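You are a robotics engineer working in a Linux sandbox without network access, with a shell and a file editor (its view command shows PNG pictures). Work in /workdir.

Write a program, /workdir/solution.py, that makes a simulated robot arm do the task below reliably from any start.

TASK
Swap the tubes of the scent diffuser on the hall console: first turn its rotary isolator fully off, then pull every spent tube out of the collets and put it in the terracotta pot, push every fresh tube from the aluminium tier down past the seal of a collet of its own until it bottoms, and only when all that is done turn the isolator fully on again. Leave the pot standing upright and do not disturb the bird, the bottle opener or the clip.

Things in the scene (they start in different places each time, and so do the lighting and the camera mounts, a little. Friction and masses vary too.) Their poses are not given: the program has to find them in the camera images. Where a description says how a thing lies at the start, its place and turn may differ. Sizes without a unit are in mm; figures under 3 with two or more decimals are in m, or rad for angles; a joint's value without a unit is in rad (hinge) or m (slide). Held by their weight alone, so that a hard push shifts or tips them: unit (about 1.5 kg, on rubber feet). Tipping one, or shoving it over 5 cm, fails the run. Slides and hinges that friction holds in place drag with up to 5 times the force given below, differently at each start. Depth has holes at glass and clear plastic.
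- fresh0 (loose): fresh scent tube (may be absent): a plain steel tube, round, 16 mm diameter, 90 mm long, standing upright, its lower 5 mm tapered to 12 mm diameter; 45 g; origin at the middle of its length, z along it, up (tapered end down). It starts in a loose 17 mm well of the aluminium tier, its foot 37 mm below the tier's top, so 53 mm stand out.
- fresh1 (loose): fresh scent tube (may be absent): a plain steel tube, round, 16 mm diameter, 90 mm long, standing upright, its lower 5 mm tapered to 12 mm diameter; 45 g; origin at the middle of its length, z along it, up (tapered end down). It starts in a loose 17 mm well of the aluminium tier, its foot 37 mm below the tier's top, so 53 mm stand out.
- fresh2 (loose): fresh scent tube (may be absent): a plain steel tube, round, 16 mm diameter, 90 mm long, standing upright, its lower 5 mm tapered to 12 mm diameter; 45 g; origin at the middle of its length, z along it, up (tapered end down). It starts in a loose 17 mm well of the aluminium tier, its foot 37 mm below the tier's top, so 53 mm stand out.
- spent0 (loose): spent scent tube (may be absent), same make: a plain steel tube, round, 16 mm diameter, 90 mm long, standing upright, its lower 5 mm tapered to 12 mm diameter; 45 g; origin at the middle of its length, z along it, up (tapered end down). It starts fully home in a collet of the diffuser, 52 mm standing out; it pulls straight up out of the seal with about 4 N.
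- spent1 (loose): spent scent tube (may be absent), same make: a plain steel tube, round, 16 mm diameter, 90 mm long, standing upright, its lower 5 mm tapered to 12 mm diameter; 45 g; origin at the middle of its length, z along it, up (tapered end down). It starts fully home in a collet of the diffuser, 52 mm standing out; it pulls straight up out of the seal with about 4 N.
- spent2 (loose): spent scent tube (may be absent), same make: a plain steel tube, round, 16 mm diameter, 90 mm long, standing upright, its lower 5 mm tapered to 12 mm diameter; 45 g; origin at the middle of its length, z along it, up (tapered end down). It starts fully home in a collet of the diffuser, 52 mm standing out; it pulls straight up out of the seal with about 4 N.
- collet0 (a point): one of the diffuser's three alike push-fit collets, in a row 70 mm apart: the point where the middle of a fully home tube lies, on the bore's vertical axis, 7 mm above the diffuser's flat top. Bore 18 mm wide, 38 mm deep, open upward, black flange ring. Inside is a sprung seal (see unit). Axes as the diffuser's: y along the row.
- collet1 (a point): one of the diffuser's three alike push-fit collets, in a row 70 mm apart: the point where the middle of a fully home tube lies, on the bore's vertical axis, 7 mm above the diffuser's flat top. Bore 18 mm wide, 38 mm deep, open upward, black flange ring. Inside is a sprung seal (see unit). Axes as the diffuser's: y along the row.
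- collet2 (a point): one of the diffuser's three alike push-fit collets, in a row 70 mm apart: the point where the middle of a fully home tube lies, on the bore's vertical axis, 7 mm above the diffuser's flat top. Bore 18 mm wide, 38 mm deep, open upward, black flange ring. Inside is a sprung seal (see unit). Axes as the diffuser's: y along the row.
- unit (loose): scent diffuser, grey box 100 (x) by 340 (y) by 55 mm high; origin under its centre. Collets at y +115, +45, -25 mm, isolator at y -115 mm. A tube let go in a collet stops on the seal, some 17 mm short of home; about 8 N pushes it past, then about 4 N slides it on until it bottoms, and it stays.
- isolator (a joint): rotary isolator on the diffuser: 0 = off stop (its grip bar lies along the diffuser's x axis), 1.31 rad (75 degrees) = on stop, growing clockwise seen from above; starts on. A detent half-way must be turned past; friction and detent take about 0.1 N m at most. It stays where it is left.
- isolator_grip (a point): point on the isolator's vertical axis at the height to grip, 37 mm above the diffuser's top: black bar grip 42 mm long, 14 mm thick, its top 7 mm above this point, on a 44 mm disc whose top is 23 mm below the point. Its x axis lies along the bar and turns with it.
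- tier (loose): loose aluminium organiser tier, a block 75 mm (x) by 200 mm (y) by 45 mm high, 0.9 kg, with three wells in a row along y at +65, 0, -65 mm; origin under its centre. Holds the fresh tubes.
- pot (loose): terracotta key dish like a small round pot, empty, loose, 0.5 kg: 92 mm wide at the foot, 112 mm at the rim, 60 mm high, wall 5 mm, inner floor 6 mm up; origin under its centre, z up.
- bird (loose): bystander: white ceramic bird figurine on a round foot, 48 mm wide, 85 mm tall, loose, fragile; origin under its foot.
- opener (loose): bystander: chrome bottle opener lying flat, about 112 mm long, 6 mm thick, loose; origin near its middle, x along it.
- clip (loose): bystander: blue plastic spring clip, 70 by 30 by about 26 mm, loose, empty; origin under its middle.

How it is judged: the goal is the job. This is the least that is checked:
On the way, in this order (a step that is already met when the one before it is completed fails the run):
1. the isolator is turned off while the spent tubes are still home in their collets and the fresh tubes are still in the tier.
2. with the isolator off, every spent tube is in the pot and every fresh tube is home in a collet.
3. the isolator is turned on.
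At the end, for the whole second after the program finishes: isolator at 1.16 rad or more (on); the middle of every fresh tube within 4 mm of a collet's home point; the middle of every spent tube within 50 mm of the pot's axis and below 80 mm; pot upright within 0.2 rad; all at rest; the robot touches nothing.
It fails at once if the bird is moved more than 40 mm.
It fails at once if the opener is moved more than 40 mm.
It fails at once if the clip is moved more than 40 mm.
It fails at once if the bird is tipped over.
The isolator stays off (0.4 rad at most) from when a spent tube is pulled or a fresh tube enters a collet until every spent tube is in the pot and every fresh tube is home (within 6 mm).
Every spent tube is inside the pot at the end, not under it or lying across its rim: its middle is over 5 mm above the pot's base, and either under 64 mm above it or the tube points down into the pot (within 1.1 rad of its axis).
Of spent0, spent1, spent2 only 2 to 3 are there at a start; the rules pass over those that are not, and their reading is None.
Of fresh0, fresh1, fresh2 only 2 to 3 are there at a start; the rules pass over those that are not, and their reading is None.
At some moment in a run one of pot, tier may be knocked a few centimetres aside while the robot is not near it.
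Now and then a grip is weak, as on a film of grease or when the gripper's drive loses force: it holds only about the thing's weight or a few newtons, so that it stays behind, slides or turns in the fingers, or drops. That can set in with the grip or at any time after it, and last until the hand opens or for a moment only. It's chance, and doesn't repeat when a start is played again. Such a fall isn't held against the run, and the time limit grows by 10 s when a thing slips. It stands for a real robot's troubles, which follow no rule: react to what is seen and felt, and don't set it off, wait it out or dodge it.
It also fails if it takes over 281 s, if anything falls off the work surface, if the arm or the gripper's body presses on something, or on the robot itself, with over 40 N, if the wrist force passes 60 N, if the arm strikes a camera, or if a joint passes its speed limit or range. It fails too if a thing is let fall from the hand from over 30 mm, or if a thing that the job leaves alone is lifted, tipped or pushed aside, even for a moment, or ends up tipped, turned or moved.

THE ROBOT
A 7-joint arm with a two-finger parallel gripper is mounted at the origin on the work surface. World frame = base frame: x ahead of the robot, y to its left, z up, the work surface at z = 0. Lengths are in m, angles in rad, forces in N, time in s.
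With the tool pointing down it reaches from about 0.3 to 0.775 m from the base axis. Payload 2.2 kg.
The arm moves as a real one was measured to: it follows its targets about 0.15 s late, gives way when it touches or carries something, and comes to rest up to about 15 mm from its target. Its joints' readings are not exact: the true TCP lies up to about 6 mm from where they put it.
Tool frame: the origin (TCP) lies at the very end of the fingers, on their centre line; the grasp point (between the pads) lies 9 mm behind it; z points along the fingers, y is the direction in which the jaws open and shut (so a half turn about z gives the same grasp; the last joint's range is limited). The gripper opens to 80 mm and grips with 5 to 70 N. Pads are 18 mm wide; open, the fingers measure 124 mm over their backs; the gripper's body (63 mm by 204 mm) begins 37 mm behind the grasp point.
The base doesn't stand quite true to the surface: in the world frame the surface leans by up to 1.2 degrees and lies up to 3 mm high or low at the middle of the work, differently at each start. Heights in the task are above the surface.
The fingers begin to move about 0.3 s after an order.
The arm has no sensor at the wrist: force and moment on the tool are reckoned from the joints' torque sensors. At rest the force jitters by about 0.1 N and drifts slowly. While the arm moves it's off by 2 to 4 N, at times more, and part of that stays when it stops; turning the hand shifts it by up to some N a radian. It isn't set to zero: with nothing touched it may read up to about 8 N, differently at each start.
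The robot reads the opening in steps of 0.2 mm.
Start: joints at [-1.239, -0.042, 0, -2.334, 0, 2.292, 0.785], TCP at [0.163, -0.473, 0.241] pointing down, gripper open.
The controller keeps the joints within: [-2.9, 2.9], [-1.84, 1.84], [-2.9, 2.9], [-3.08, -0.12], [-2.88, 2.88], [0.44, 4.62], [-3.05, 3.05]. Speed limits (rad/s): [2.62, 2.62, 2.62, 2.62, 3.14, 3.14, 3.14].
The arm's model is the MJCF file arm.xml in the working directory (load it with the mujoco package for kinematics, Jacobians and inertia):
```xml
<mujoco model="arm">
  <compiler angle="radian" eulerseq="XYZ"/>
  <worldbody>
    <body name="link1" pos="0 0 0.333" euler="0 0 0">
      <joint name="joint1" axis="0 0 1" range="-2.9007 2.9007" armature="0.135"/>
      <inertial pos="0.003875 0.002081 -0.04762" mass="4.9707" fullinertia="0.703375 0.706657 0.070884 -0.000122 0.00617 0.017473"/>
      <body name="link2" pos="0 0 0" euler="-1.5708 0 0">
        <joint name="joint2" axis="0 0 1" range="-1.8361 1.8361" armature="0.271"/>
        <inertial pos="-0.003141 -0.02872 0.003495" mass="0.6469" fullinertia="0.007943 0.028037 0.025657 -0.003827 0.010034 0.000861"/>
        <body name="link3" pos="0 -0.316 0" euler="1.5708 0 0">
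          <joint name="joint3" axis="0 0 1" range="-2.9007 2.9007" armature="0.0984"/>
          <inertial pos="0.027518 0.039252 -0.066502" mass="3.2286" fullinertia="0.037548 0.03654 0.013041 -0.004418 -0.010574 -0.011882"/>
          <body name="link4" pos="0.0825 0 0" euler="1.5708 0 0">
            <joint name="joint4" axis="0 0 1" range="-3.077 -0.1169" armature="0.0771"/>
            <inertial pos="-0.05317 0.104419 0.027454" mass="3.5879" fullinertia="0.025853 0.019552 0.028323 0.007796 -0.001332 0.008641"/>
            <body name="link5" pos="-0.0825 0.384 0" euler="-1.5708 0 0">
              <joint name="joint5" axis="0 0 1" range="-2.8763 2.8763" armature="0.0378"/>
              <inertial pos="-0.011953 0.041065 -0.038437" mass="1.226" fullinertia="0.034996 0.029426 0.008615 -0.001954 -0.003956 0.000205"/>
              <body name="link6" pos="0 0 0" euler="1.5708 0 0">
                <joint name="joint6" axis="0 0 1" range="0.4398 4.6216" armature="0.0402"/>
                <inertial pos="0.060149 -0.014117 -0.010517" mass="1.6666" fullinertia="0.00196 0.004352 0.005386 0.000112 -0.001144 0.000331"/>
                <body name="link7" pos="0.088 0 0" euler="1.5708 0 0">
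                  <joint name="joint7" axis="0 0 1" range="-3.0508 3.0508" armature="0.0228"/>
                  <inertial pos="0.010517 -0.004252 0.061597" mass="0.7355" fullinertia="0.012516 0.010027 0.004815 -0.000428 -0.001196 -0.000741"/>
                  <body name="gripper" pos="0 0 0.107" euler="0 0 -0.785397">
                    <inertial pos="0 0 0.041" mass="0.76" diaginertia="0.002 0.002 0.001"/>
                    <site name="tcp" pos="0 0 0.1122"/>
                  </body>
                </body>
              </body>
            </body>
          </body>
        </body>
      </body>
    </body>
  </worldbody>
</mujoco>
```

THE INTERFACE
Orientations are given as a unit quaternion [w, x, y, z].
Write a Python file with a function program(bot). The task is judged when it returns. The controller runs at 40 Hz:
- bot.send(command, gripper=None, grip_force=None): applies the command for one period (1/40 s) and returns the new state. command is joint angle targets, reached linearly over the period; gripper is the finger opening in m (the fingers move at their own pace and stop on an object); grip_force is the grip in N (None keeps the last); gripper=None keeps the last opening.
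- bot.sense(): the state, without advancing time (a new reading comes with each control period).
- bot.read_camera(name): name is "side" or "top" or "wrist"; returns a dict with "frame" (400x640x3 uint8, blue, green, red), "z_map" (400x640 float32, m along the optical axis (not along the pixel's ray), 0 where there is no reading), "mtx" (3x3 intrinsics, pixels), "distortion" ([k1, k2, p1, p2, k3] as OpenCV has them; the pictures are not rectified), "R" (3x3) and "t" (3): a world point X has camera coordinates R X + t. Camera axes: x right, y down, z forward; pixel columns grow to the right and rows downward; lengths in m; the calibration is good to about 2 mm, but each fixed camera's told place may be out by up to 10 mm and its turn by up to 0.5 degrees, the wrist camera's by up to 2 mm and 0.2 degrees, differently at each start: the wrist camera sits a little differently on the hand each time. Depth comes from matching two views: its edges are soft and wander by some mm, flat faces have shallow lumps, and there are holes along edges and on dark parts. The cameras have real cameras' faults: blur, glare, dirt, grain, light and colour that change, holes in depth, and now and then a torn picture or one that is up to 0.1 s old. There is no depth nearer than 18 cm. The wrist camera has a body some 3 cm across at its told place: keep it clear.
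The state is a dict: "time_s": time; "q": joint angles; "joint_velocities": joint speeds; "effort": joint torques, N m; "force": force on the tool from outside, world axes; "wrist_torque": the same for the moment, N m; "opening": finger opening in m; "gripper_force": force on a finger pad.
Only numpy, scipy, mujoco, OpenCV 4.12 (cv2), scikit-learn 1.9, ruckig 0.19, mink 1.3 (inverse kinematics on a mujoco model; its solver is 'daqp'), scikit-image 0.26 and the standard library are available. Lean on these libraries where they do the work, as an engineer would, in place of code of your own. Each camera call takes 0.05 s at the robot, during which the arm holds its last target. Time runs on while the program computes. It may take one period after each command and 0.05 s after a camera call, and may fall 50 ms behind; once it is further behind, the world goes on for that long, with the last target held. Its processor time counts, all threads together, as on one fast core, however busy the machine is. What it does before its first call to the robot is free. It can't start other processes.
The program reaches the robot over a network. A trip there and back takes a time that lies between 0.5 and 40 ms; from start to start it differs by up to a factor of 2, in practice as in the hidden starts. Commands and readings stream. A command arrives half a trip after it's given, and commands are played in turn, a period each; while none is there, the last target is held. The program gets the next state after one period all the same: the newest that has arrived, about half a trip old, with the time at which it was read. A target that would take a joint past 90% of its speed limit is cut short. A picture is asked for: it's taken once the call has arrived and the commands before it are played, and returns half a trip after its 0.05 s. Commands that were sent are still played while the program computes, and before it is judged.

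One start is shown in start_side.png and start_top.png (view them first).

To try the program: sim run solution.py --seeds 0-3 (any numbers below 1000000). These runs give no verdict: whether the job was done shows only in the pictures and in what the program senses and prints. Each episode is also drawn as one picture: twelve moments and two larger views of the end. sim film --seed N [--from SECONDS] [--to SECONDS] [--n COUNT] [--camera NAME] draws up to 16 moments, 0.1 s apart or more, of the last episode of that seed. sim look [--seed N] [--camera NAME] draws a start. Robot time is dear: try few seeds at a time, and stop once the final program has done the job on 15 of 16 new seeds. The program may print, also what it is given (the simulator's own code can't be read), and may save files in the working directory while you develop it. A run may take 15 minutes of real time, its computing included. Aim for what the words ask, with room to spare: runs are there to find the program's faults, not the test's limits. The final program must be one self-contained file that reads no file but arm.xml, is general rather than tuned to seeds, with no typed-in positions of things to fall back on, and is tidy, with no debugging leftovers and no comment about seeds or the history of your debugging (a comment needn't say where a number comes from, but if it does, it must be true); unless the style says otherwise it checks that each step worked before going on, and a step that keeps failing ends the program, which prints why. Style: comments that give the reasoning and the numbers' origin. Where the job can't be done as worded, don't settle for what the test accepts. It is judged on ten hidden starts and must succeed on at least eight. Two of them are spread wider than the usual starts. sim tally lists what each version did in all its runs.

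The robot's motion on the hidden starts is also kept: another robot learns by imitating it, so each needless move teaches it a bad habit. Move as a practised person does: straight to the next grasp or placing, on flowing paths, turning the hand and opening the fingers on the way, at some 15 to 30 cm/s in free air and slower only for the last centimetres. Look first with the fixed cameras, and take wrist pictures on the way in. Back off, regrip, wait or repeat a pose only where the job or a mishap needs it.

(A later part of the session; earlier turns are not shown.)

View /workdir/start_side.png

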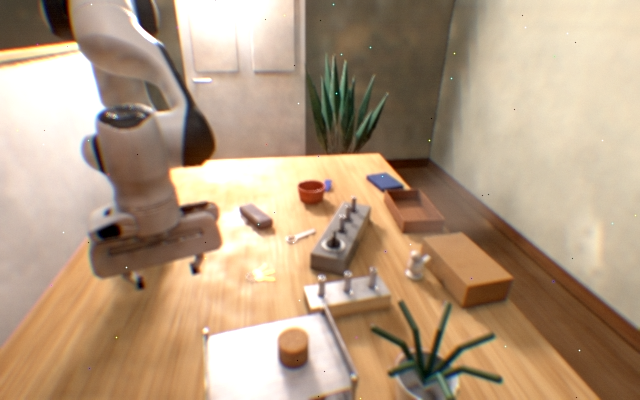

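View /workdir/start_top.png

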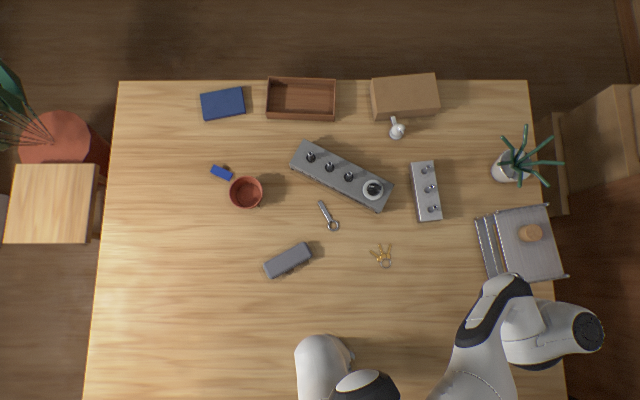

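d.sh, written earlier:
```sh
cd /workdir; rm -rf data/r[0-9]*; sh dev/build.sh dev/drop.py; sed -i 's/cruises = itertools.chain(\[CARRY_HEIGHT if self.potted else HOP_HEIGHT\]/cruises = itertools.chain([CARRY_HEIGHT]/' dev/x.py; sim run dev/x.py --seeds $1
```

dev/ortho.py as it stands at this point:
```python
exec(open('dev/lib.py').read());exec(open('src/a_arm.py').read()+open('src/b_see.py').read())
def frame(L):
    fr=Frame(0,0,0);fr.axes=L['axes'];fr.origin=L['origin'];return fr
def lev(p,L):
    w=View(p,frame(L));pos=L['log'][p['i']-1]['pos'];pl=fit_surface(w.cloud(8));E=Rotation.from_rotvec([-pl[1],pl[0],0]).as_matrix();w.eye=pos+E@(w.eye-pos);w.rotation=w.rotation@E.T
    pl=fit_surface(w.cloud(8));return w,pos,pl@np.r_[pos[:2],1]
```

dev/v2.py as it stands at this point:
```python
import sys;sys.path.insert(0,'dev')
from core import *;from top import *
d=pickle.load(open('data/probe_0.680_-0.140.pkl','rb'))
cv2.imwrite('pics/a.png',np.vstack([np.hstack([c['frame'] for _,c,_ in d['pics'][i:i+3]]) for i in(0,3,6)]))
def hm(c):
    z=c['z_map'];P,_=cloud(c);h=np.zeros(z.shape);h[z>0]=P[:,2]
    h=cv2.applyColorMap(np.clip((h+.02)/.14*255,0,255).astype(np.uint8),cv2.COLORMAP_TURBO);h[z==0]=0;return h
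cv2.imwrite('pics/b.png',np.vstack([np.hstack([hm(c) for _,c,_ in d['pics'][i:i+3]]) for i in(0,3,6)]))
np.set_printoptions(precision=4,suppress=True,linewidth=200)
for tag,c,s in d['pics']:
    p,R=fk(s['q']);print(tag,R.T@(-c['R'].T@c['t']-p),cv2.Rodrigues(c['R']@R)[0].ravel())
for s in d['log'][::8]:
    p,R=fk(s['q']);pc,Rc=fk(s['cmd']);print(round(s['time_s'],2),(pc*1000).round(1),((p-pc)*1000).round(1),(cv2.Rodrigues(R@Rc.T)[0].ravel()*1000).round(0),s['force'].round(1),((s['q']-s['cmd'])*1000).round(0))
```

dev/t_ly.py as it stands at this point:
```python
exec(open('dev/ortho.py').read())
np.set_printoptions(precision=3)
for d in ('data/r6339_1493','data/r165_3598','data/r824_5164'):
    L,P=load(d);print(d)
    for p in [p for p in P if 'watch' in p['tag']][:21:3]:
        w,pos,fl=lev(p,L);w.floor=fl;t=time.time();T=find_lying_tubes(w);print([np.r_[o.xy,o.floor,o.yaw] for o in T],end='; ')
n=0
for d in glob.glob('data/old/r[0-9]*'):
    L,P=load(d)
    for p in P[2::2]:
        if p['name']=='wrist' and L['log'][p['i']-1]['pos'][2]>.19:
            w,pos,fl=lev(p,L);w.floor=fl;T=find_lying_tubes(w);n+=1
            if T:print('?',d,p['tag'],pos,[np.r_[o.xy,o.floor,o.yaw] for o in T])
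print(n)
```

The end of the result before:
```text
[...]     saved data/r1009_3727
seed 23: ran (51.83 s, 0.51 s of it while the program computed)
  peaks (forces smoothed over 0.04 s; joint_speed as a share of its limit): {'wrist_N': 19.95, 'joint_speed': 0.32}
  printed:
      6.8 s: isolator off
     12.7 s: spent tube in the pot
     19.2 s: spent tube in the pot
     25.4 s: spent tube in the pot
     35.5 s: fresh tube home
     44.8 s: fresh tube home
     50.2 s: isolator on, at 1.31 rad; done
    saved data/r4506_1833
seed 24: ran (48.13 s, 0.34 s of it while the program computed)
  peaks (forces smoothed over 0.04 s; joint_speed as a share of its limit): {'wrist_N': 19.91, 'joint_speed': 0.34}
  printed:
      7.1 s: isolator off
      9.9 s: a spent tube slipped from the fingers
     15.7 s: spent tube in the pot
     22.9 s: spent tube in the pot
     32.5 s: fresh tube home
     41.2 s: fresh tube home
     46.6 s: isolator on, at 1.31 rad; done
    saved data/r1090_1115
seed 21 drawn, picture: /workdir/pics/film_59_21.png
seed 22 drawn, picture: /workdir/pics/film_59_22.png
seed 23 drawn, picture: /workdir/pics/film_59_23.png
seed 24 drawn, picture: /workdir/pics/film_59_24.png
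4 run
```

```bash
cd /workdir; export OMP_NUM_THREADS=1; sim tally | tail -2; python - <<'E'
exec(open('dev/lib.py').read())
ims=[]
for d in ['r4116_1497','r1009_3727','r4506_1833','r1090_1115']:
    L,P=load('data/'+d);T=[p for p in P if p['name']=='top'];a,b=T[0]['frame'],T[-1]['frame']
    ga,gb=[cv2.cvtColor(x,cv2.COLOR_BGR2GRAY) for x in (a,b)]
    ims+=[b,np.dstack([ga,ga,gb])]
sheet(ims,2,'pics/a.png')
E
```

View /workdir/pics/a.png

```text
version 13, dev/x.py: 4 runs, on seeds 21-24; peak wrist force 20 N, highest fall 2 mm, largest shift of a thing to be left alone 63 mm
The program as it stands hasn't run.
```

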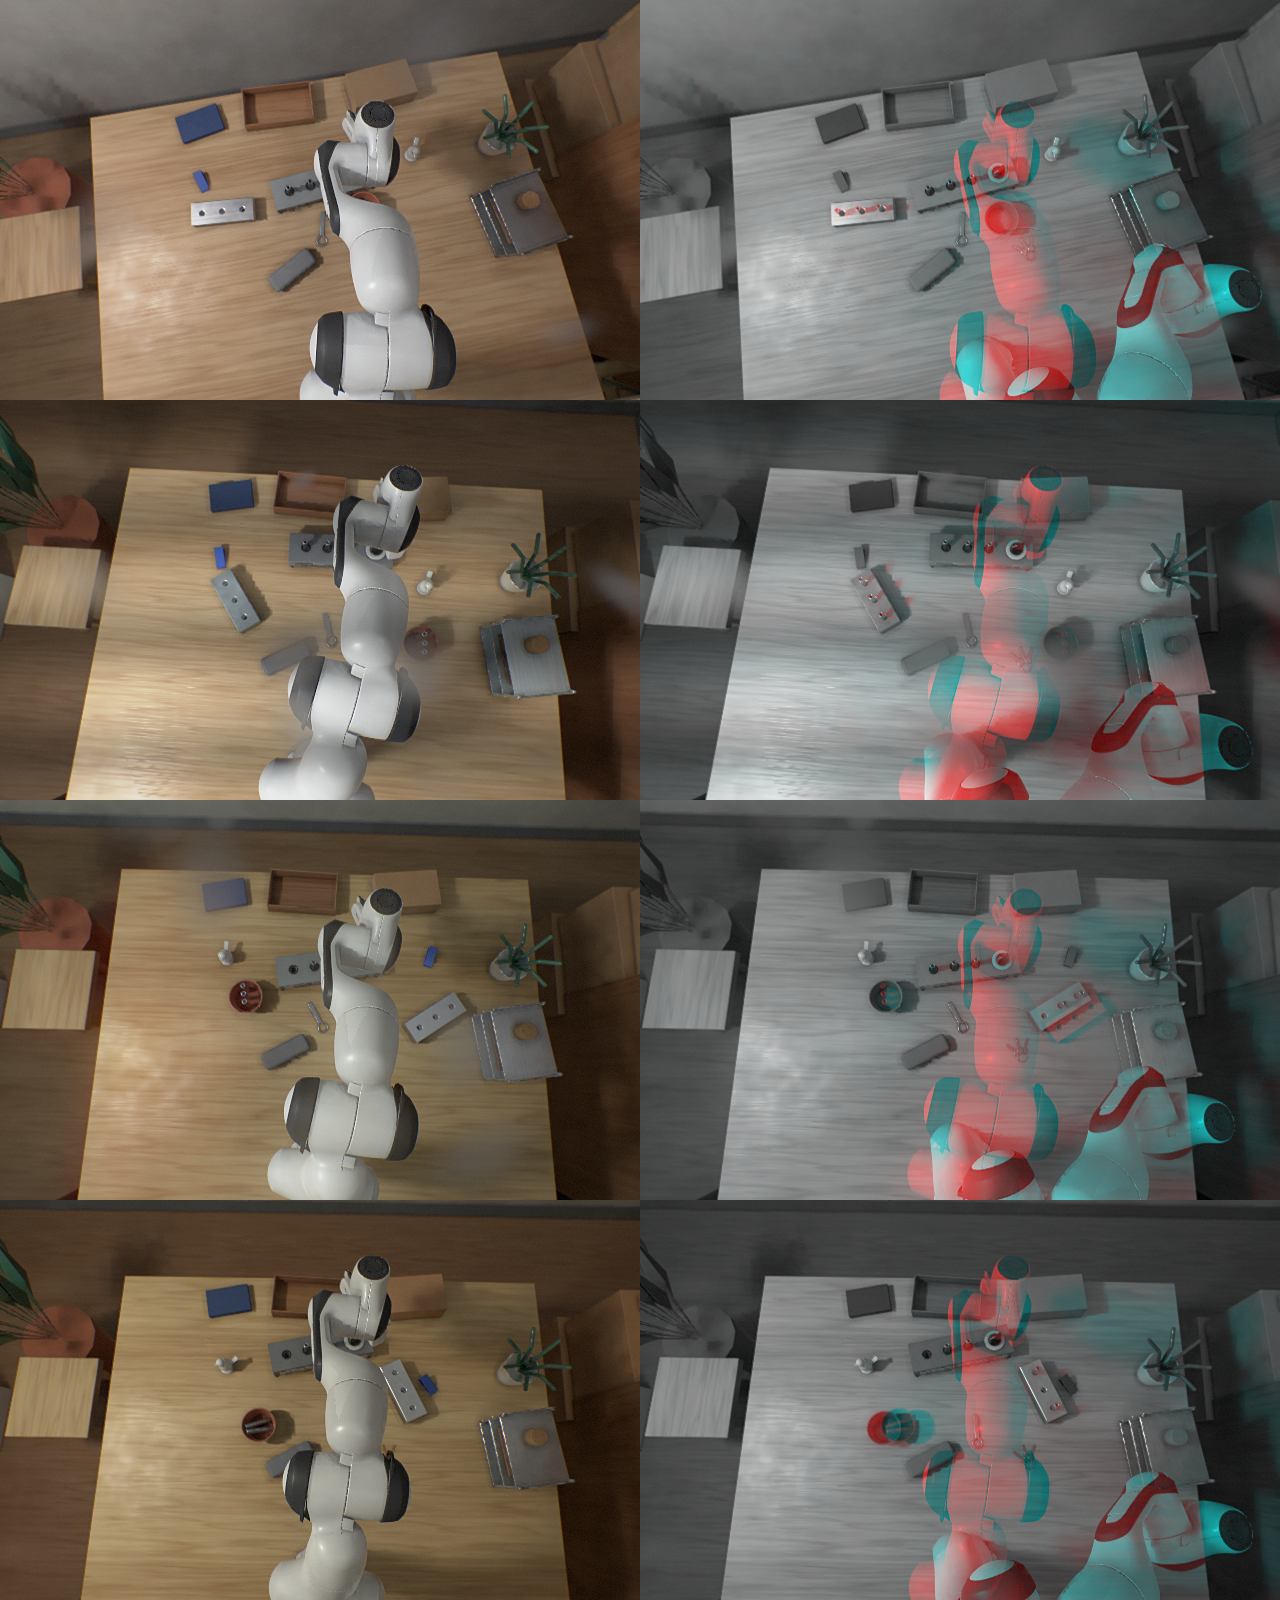

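```bash
cd /workdir; sim film --seed 24 --from 14 --to 46 --n 16 --camera top; cat dev/d.sh; cat dev/drop.py
```

```text
picture: /workdir/pics/part_0_24.png
cd /workdir; rm -rf data/r[0-9]*; sh dev/build.sh dev/drop.py; sed -i 's/cruises = itertools.chain(\[CARRY_HEIGHT if self.potted else HOP_HEIGHT\]/cruises = itertools.chain([CARRY_HEIGHT]/' dev/x.py; sim run dev/x.py --seeds $1

_step=Arm.step
_D={'n':0,'t':None}
def _st(a,dt=PERIOD):
    s=_JOB[0]
    if _D['n']==0 and s.foot is not None and a.across.distance_left>.05 and a.across.distance_left<.26 and s.height>.19:
        _D['n']=1;a.opening=.03
    if _D['n']==1 and a.state['opening']>.0165:_D['n']=2;raise Slipped
    _step(a,dt)
Arm.step=_st
_run0=Job.run
def _run(s):
    s.spent=s.spent[:1];s.fresh=s.fresh[:1];s.notice_tubes=lambda *a:None
    if s.pot.xy[1]>0.2 or s.pot.xy[1]<-.25:_D['n']=5;_sp=s.take_from_tier;s.take_from_tier=lambda y:(_D.update(n=0 if _D['n']==5 else _D['n']),_sp(y));s.spent=[min(COLLET_YS)]
    else:s.fresh=[]
    s.turn_isolator=lambda *a:None
    _run0(s)
Job.run=_run
```

View /workdir/pics/part_0_24.png

```bash
cd /workdir; mkdir -p data/v13; mv data/r[0-9]* data/v13/; sh dev/d.sh 30-33
```

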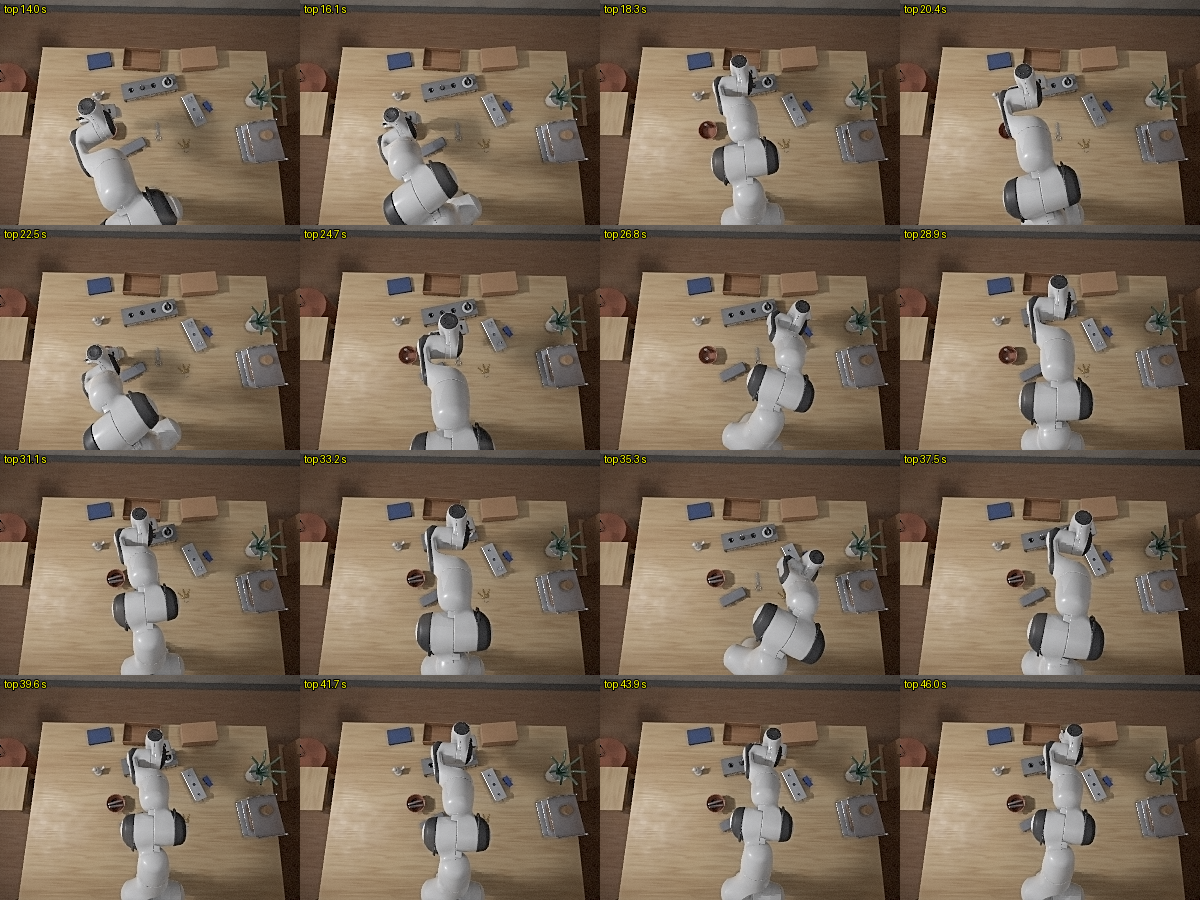

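```text
seed 30: ran (86.54 s, 1.79 s of it while the program computed)
  peaks (forces smoothed over 0.04 s; joint_speed as a share of its limit): {'wrist_N': 18.14, 'joint_speed': 0.59}
  printed:
      0.5 s: isolator off
      8.0 s: spent tube in the pot
     14.5 s: a fresh tube slipped from the fingers
     43.3 s: a fresh tube slipped from the fingers
     84.7 s: fresh tube home
     85.0 s: isolator on, at 1.31 rad; done
    saved data/r2159_4089
seed 31: ran (79.26 s, 2.67 s of it while the program computed)
  peaks (forces smoothed over 0.04 s; joint_speed as a share of its limit): {'wrist_N': 17.5, 'joint_speed': 0.43}
  printed:
      0.5 s: isolator off
      8.4 s: spent tube in the pot
     14.1 s: a fresh tube slipped from the fingers
     36.0 s: gripping a fresh tube: the tube rolled away
     77.4 s: fresh tube home
     77.7 s: isolator on, at 1.31 rad; done
    saved data/r3676_1864
seed 32: ran (84.99 s, 1.91 s of it while the program computed)
  peaks (forces smoothed over 0.04 s; joint_speed as a share of its limit): {'wrist_N': 19.29, 'joint_speed': 0.64}
  printed:
      0.4 s: isolator off
      7.7 s: spent tube in the pot
     14.7 s: a fresh tube slipped from the fingers
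     41.7 s: a fresh tube slipped from the fingers
     83.2 s: fresh tube home
     83.5 s: isolator on, at 1.31 rad; done
    saved data/r2537_428
seed 33: ran (14.12 s, 0.57 s of it while the program computed)
  peaks (forces smoothed over 0.04 s; joint_speed as a share of its limit): {'wrist_N': 9.09, 'joint_speed': 0.46}
  printed:
      0.4 s: isolator off
      7.7 s: a spent tube slipped from the fingers
    Stopped: the dropped tube lies where the hand can't grip it.
    saved data/r923_824
seed 30 drawn, picture: /workdir/pics/film_63_30.png
seed 31 drawn, picture: /workdir/pics/film_63_31.png
seed 32 drawn, picture: /workdir/pics/film_63_32.png
seed 33 drawn, picture: /workdir/pics/film_63_33.png
4 run
```

```bash
cd /workdir; export OMP_NUM_THREADS=1; python - <<'E'
exec(open('dev/lib.py').read())
for d,t in (('r2159_4089',43.3),('r2537_428',41.7)):
    L,P=load('data/'+d)
    print(d); show(L,t-3.2,t+.1,4)
E
sim film --seed 33 --from 6 --to 14 --n 8 --camera wrist
```

View /workdir/pics/film_63_33.png

```text
r2159_4089
40.11 pick_lying/move [342.3 446.1 156.3] [ 0.   1.2 -3.3] [ 1.5 -3.7  4.5] Mz -0.49 yaw -2.221 4.064 op 30.2 0
40.21 pick_lying/move [343.  449.3 155. ] [-0.4 -1.7 -2. ] [ 2.7 -4.   6.7] Mz -0.35 yaw -2.219 4.064 op 30.0 0
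40.31 pick_lying/move [342.3 450.2 151.1] [ 0.4 -2.6  1.8] [ 3.  -3.   5.9] Mz -0.23 yaw -2.219 4.065 op 30.0 0
40.41 pick_lying/move [341.5 449.8 147.9] [ 1.1 -2.2  5.1] [ 3.7 -2.6  3.6] Mz -0.01 yaw -2.219 4.066 op 30.0 0
40.51 pick_lying/move [342.4 448.5 147.6] [ 0.2 -0.8  5.3] [ 3.  -4.   1.2] Mz -0.38 yaw -2.223 4.066 op 30.0 0
40.61 pick_lying/move [343.6 447.3 149.6] [-1.   0.3  3.2] [ 3.5 -0.8  3.5] Mz 0.20 yaw -2.226 4.066 op 30.0 0
40.71 pick_lying/move [343.4 448.1 147.8] [-0.7 -0.4  2.2] [ 4.9 -4.1  4.8] Mz -0.29 yaw -2.225 4.067 op 30.0 0
40.81 pick_lying/move [343.8 450.2 138.8] [-1.2 -2.6  4.2] [ 1.3 -3.2  3.5] Mz -0.79 yaw -2.222 4.067 op 30.0 0
40.91 pick_lying/move [344.  450.8 131. ] [-1.4 -3.2  4.4] [ 1.6 -2.5  1.4] Mz -0.21 yaw -2.220 4.067 op 30.0 0
41.01 pick_lying/move [344.9 451.6 131.9] [-2.3 -4.  -0.9] [ 4.5 -2.8  1.7] Mz -0.08 yaw -2.219 4.067 op 30.0 0
41.11 pick_lying/touch_down [345.  451.2 136.9] [-2.4 -3.6 -6.6] [ 2.8 -3.3  3.7] Mz -0.35 yaw -2.219 4.067 op 30.0 0
41.21 pick_lying/touch_down [343.8 449.  136.5] [-1.1 -1.3 -6.7] [ 4.9 -0.7  4.7] Mz 0.26 yaw -2.220 4.067 op 30.0 0
41.31 pick_lying/touch_down [341.7 446.2 127.3] [ 1.   1.5 -1.7] [ 3.2 -4.1  3.9] Mz -0.33 yaw -2.219 4.067 op 30.0 0
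41.41 pick_lying/touch_down [340.4 445.  111.7] [2.2 2.6 3.6] [ 2.4 -2.5  3.4] Mz -0.17 yaw -2.218 4.067 op 30.0 0
41.51 pick_lying/touch_down [340.7 445.8  96.2] [1.9 1.9 4.7] [ 1.3 -4.2  3.7] Mz -0.52 yaw -2.217 4.067 op 30.0 0
41.61 pick_lying/touch_down [342.  447.5  84.8] [0.6 0.1 1.2] [ 3.  -4.4  3.2] Mz -0.49 yaw -2.217 4.067 op 30.0 0
41.71 pick_lying/touch_down [342.8 448.4  73.8] [-0.2 -0.8 -2.9] [ 3.3 -2.1  3.7] Mz -0.13 yaw -2.218 4.067 op 30.0 0
41.81 pick_lying/touch_down [342.9 447.8  59.8] [-0.3 -0.2 -3.7] [ 3.9 -3.2  5.9] Mz -0.17 yaw -2.219 4.067 op 30.0 0
41.91 pick_lying/touch_down [342.5 447.   44. ] [ 0.1  0.6 -1.6] [ 2.9 -3.5  3.9] Mz -0.27 yaw -2.220 4.067 op 30.0 0
42.01 pick_lying/touch_down [342.1 446.9  30.7] [0.5 0.8 0.7] [ 3.9 -2.4  2.1] Mz -0.03 yaw -2.220 4.067 op 30.0 0
42.11 pick_lying/touch_down [342.1 447.5  22.2] [0.5 0.1 1.3] [ 2.8 -3.4  1.7] Mz -0.29 yaw -2.220 4.067 op 30.0 0
42.21 pick_lying/touch_down [342.6 448.2  18.3] [ 0.  -0.6  0.6] [ 2.2 -4.1  4.5] Mz -0.49 yaw -2.220 4.067 op 30.0 0
42.31 pick_lying/touch_down [342.9 448.3  17. ] [-0.3 -0.7 -0.4] [ 0.8 -3.2  8.8] Mz -0.38 yaw -2.220 4.067 op 30.0 1
42.41 pick_lying/close [342.9 448.3  16.9] [-0.2 -0.7 -1.6] [ 1.6 -1.4  9.3] Mz -0.14 yaw -2.220 4.067 op 30.0 2
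42.51 pick_lying/close [342.7 448.2  16.6] [-0.1 -0.5 -2.3] [ 1.5 -4.1  9. ] Mz -0.27 yaw -2.220 4.067 op 30.0 2
42.61 pick_lying/close [343.2 448.8  17.4] [-0.3 -0.6 -1.8] [ 3.5 -4.4  3.9] Mz -0.33 yaw -2.220 4.067 op 30.0 0
42.71 pick_lying/close [343.3 448.9  17.5] [-0.4 -0.5 -0.6] [ 2.9 -3.7  4.1] Mz -0.43 yaw -2.220 4.067 op 29.2 0
42.81 pick_lying/close [343.2 448.9  17.5] [-0.3 -0.6 -0.6] [ 2.5 -4.2  4. ] Mz -0.52 yaw -2.220 4.067 op 21.4 0
42.91 pick_lying/close [343.2 448.9  17.5] [-0.3 -0.6 -0.5] [ 1.8 -3.3  3.8] Mz -0.45 yaw -2.221 4.067 op 15.0 50
43.01 take_dropped/rise [343.2 448.9  17.5] [-0.3 -0.6 -0.6] [ 2.1 -3.7  3.6] Mz -0.47 yaw -2.221 4.067 op 15.0 50
43.11 take_dropped/rise [343.3 449.   17.6] [-0.3 -0.5 -0.4] [ 2.  -3.4  2.2] Mz -0.29 yaw -2.221 4.067 op 15.8 4
43.21 take_dropped/rise [344.3 450.3  19.3] [-1.1 -1.4  0.7] [-0.2 -2.8  4.3] Mz -0.40 yaw -2.221 4.067 op 15.8 2
43.31 take_dropped/rise [346.1 452.5  27.7] [-2.9 -3.6  1.3] [ 2.8 -2.7  1.7] Mz -0.19 yaw -2.221 4.067 op 9.4 0
r2537_428
38.52 pick_lying/move [344.6 450.3 139.9] [-0.3 -1.9 -0.3] [ 1.7 -0.3  5.9] Mz 0.14 yaw -2.224 4.061 op 30.0 0
38.62 pick_lying/move [343.9 450.3 136.1] [ 0.5 -2.   3.6] [0.5 2.  4.7] Mz -0.18 yaw -2.224 4.061 op 30.0 0
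38.72 pick_lying/move [343.8 449.6 134.2] [ 0.6 -1.2  5.5] [1.6 0.1 3.8] Mz 0.06 yaw -2.227 4.061 op 30.0 0
38.82 pick_lying/move [344.6 448.6 135.2] [-0.2 -0.3  4.4] [-0.4  0.1  4.6] Mz -0.02 yaw -2.231 4.061 op 30.0 0
38.92 pick_lying/move [344.7 448.6 135.9] [-0.3 -0.3  2.7] [1.  0.9 3.9] Mz -0.04 yaw -2.232 4.061 op 30.0 0
39.02 pick_lying/move [344.7 449.9 129.8] [-0.4 -1.6  3.8] [ 1.7 -0.2  2.8] Mz 0.11 yaw -2.231 4.061 op 30.0 0
39.12 pick_lying/move [345.9 451.7 119.9] [-1.5 -3.4  5.8] [1.4 0.1 2.9] Mz 0.04 yaw -2.230 4.061 op 30.0 0
39.22 pick_lying/move [346.4 451.7 116.3] [-2.  -3.3  2.6] [ 2.6 -0.9  2.1] Mz 0.17 yaw -2.230 4.061 op 30.0 0
39.32 pick_lying/touch_down [346.8 452.2 120.7] [-2.5 -3.9 -4.3] [3.4 1.5 3.7] Mz -0.04 yaw -2.230 4.061 op 30.0 0
39.42 pick_lying/touch_down [345.8 450.9 123.6] [-1.5 -2.6 -7.3] [1.9 0.6 4.9] Mz 0.01 yaw -2.229 4.061 op 30.0 0
39.52 pick_lying/touch_down [343.9 448.4 118. ] [ 0.4 -0.1 -3.6] [1.7 0.6 5.3] Mz -0.02 yaw -2.229 4.061 op 30.0 0
39.62 pick_lying/touch_down [342.4 446.3 104.5] [1.9 2.  2.7] [1.7 0.3 4.5] Mz 0.03 yaw -2.228 4.061 op 30.0 0
39.72 pick_lying/touch_down [342.4 446.1  88.4] [2.  2.2 6. ] [-0.   2.8  1.2] Mz -0.23 yaw -2.228 4.061 op 30.0 0
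39.82 pick_lying/touch_down [343.5 447.6  75.8] [0.9 0.7 3.7] [2.8 0.4 5.8] Mz 0.04 yaw -2.227 4.061 op 30.0 0
39.92 pick_lying/touch_down [344.5 448.9  65.6] [-0.2 -0.6 -1.1] [0.2 0.1 6.2] Mz 0.02 yaw -2.227 4.061 op 30.0 0
40.02 pick_lying/touch_down [344.7 448.9  53. ] [-0.3 -0.6 -3.5] [2.1 2.1 3.2] Mz -0.12 yaw -2.227 4.061 op 30.0 0
40.12 pick_lying/touch_down [344.2 448.1  37.2] [ 0.1  0.3 -2.2] [1.8 0.8 4.3] Mz -0.03 yaw -2.227 4.061 op 30.0 0
40.22 pick_lying/touch_down [343.8 447.6  22.3] [0.6 0.7 0.2] [0.8 2.2 4. ] Mz -0.19 yaw -2.227 4.061 op 30.0 0
40.32 pick_lying/touch_down [343.9 447.9  12. ] [0.5 0.4 1.1] [3.3 1.9 2.4] Mz -0.07 yaw -2.226 4.061 op 30.0 0
40.42 pick_lying/touch_down [344.4 448.6   6.5] [-0.  -0.3  0.3] [ 0.3 -0.3  4. ] Mz 0.05 yaw -2.226 4.061 op 30.0 0
40.52 pick_lying/touch_down [344.8 449.    4.3] [-0.5 -0.6 -0.7] [0.5 0.8 3.2] Mz -0.04 yaw -2.227 4.061 op 30.0 0
40.62 pick_lying/touch_down [344.7 448.5   3.1] [-0.3 -0.2 -1.1] [2.5 2.9 3.5] Mz -0.19 yaw -2.228 4.061 op 30.0 0
40.72 pick_lying/touch_down [344.2 448.    1.2] [ 0.1  0.4 -0.8] [ 2.7  1.9 10.9] Mz -0.09 yaw -2.228 4.061 op 30.0 3
40.82 pick_lying/close [344.5 448.3   1. ] [-0.2  0.  -3.4] [ 1.1 -1.3  9.7] Mz 0.05 yaw -2.228 4.061 op 30.0 3
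40.92 pick_lying/close [344.7 448.5   1.6] [-0.4 -0.4 -3.8] [2.4 2.4 4. ] Mz -0.13 yaw -2.228 4.061 op 30.0 0
41.02 pick_lying/close [344.9 449.2   2.6] [-0.6 -1.1 -2.7] [2.3 0.7 4.1] Mz 0.00 yaw -2.228 4.061 op 30.0 0
41.12 pick_lying/close [344.6 449.    2.4] [-0.3 -0.9 -1.5] [1.1 0.3 1.6] Mz -0.00 yaw -2.229 4.061 op 25.4 0
41.22 pick_lying/close [344.6 448.8   2.4] [-0.3 -0.7 -1.4] [1.4 0.9 1. ] Mz 0.01 yaw -2.229 4.061 op 16.0 5
41.32 take_dropped/rise [344.7 448.7   2.4] [-0.4 -0.6 -1.4] [1.  1.1 1.1] Mz -0.07 yaw -2.229 4.061 op 15.0 50
41.42 take_dropped/rise [344.8 448.6   2.4] [-0.4 -0.6 -1.3] [0.8 0.8 2.3] Mz -0.09 yaw -2.229 4.061 op 15.4 16
41.52 take_dropped/rise [345.3 449.3   2.9] [-0.6 -0.8 -0.9] [2.4 0.9 2.1] Mz 0.00 yaw -2.229 4.061 op 15.8 3
41.62 take_dropped/rise [346.9 451.4   7.9] [-2.2 -2.8 -0.3] [2.1 1.4 3. ] Mz -0.07 yaw -2.229 4.061 op 15.8 3
41.72 move/rise    [348.4 453.3  21. ] [-3.6 -4.6 -1. ] [1.5 2.  1.4] Mz -0.15 yaw -2.229 4.061 op 4.3 0
picture: /workdir/pics/part_1_33.png
```

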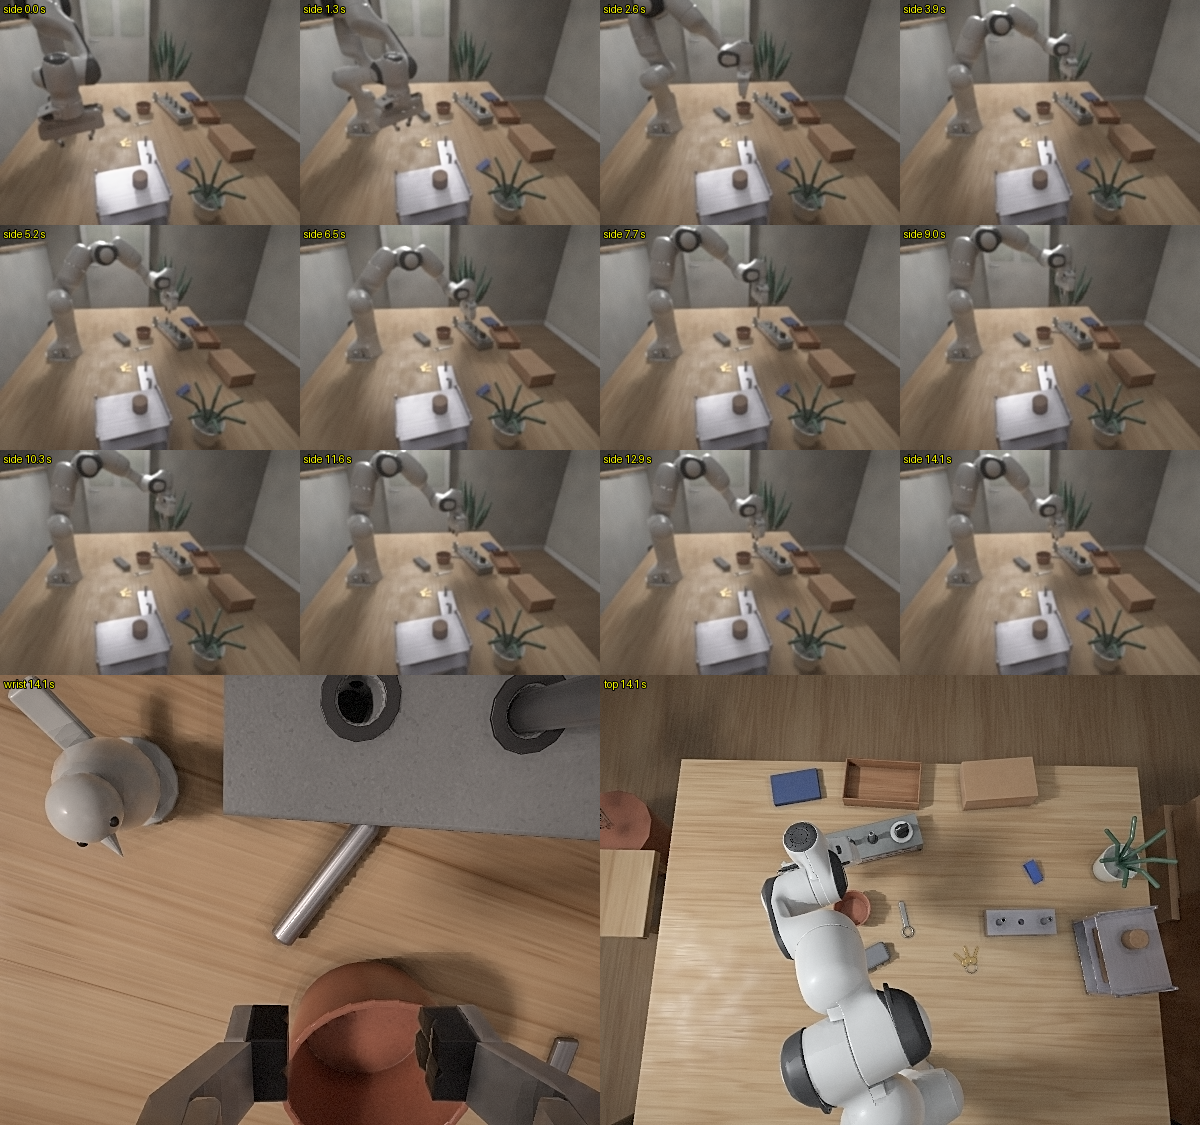

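```bash
cd /workdir; export OMP_NUM_THREADS=1; python - <<'E'
exec(open('dev/ortho.py').read())
for d in sorted(glob.glob('data/v13/r*')):
    L,P=load(d);fr=frame(L);v=View([p for p in P if p['name']=='top'][0],fr);r=Pose(np.array([.45,0]))
    u,t,p=find_block(v,UNIT_SIZE,r,.5,1.6),find_block(v,TIER_SIZE,r,.5,1.6),find_pot(v,r,.5,.004)
    T=[s for s in L['log'] if s['tag']=='turn_isolator' and s['time_s']<10]
    print(d,[round(x.score,2) for x in(u,t,p)],[(x.xy*1000) for x in(u,t,p)],'Mz',[round(s['wrist_torque'][2],2) for s in T[::6]],round(T[-1]['wrist_torque'][2],2))
E
python - <<'E'
import ast,re,collections
s=open('/workdir/solution.py').read();t=ast.parse(s)
w=collections.Counter(re.findall(r'[A-Za-z_]\w*',s))
names=set()
for n in ast.walk(t):
    if isinstance(n,(ast.FunctionDef,ast.ClassDef)):names.add(n.name)
    if isinstance(n,ast.Name) and isinstance(n.ctx,ast.Store):names.add(n.id)
    if isinstance(n,ast.Attribute) and isinstance(n.ctx,ast.Store):names.add(n.attr)
    if isinstance(n,ast.alias):names.add((n.asname or n.name).split('.')[0])
print([n for n in names if w[n]<2]); print(max(map(len,s.splitlines())),len(s.splitlines()), re.findall(r'(?i)seed|debug|DBG',s))
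E
```

```text
data/v13/r1009_3727 [0.75, 0.77, 0.61] [array([654.7, -41.7]), array([469.3, 291.4]), array([ 361.2, -300.2])] Mz [np.float64(-0.34), np.float64(-0.46), np.float64(-0.75), np.float64(-0.84), np.float64(-0.81), np.float64(-0.82), np.float64(-0.68), np.float64(-0.92), np.float64(-1.01), np.float64(-0.82), np.float64(-0.73), np.float64(-0.86), np.float64(-0.89), np.float64(-0.67)] -0.77
data/v13/r1090_1115 [0.76, 0.71, 0.74] [array([655.5,  43.3]), array([ 523. , -229.7]), array([385.8, 278.8])] Mz [np.float64(0.22), np.float64(0.23), np.float64(0.15), np.float64(-0.07), np.float64(0.0), np.float64(0.11), np.float64(0.28), np.float64(0.09), np.float64(0.35), np.float64(0.56), np.float64(0.6), np.float64(0.62), np.float64(-0.2), np.float64(-0.17)] -0.09
data/v13/r4116_1497 [0.76, 0.79, 0.76] [array([561.5, -21.7]), array([528.6, 317.7]), array([ 427.1, -114.6])] Mz [np.float64(0.57), np.float64(0.36), np.float64(0.39), np.float64(0.47), np.float64(0.4), np.float64(0.48), np.float64(0.3), np.float64(0.16), np.float64(0.12), np.float64(-0.07), np.float64(-0.09), np.float64(-0.22), np.float64(-0.6), np.float64(-0.41)] -0.21
data/v13/r4506_1833 [0.73, 0.71, 0.74] [array([586.9, -21.4]), array([ 457.1, -329.8]), array([477.4, 247.6])] Mz [np.float64(1.17), np.float64(1.15), np.float64(0.75), np.float64(1.12), np.float64(1.55), np.float64(1.49), np.float64(1.56), np.float64(1.65), np.float64(1.63), np.float64(1.55), np.float64(1.74), np.float64(1.49), np.float64(1.23), np.float64(1.22)] 1.21
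['max_jerk', 'minimum_duration', 'current_acceleration', 'current_position', 'current_velocity', 'synchronization', 'target_position', 'max_velocity', 'max_acceleration']
123 1435 []
```

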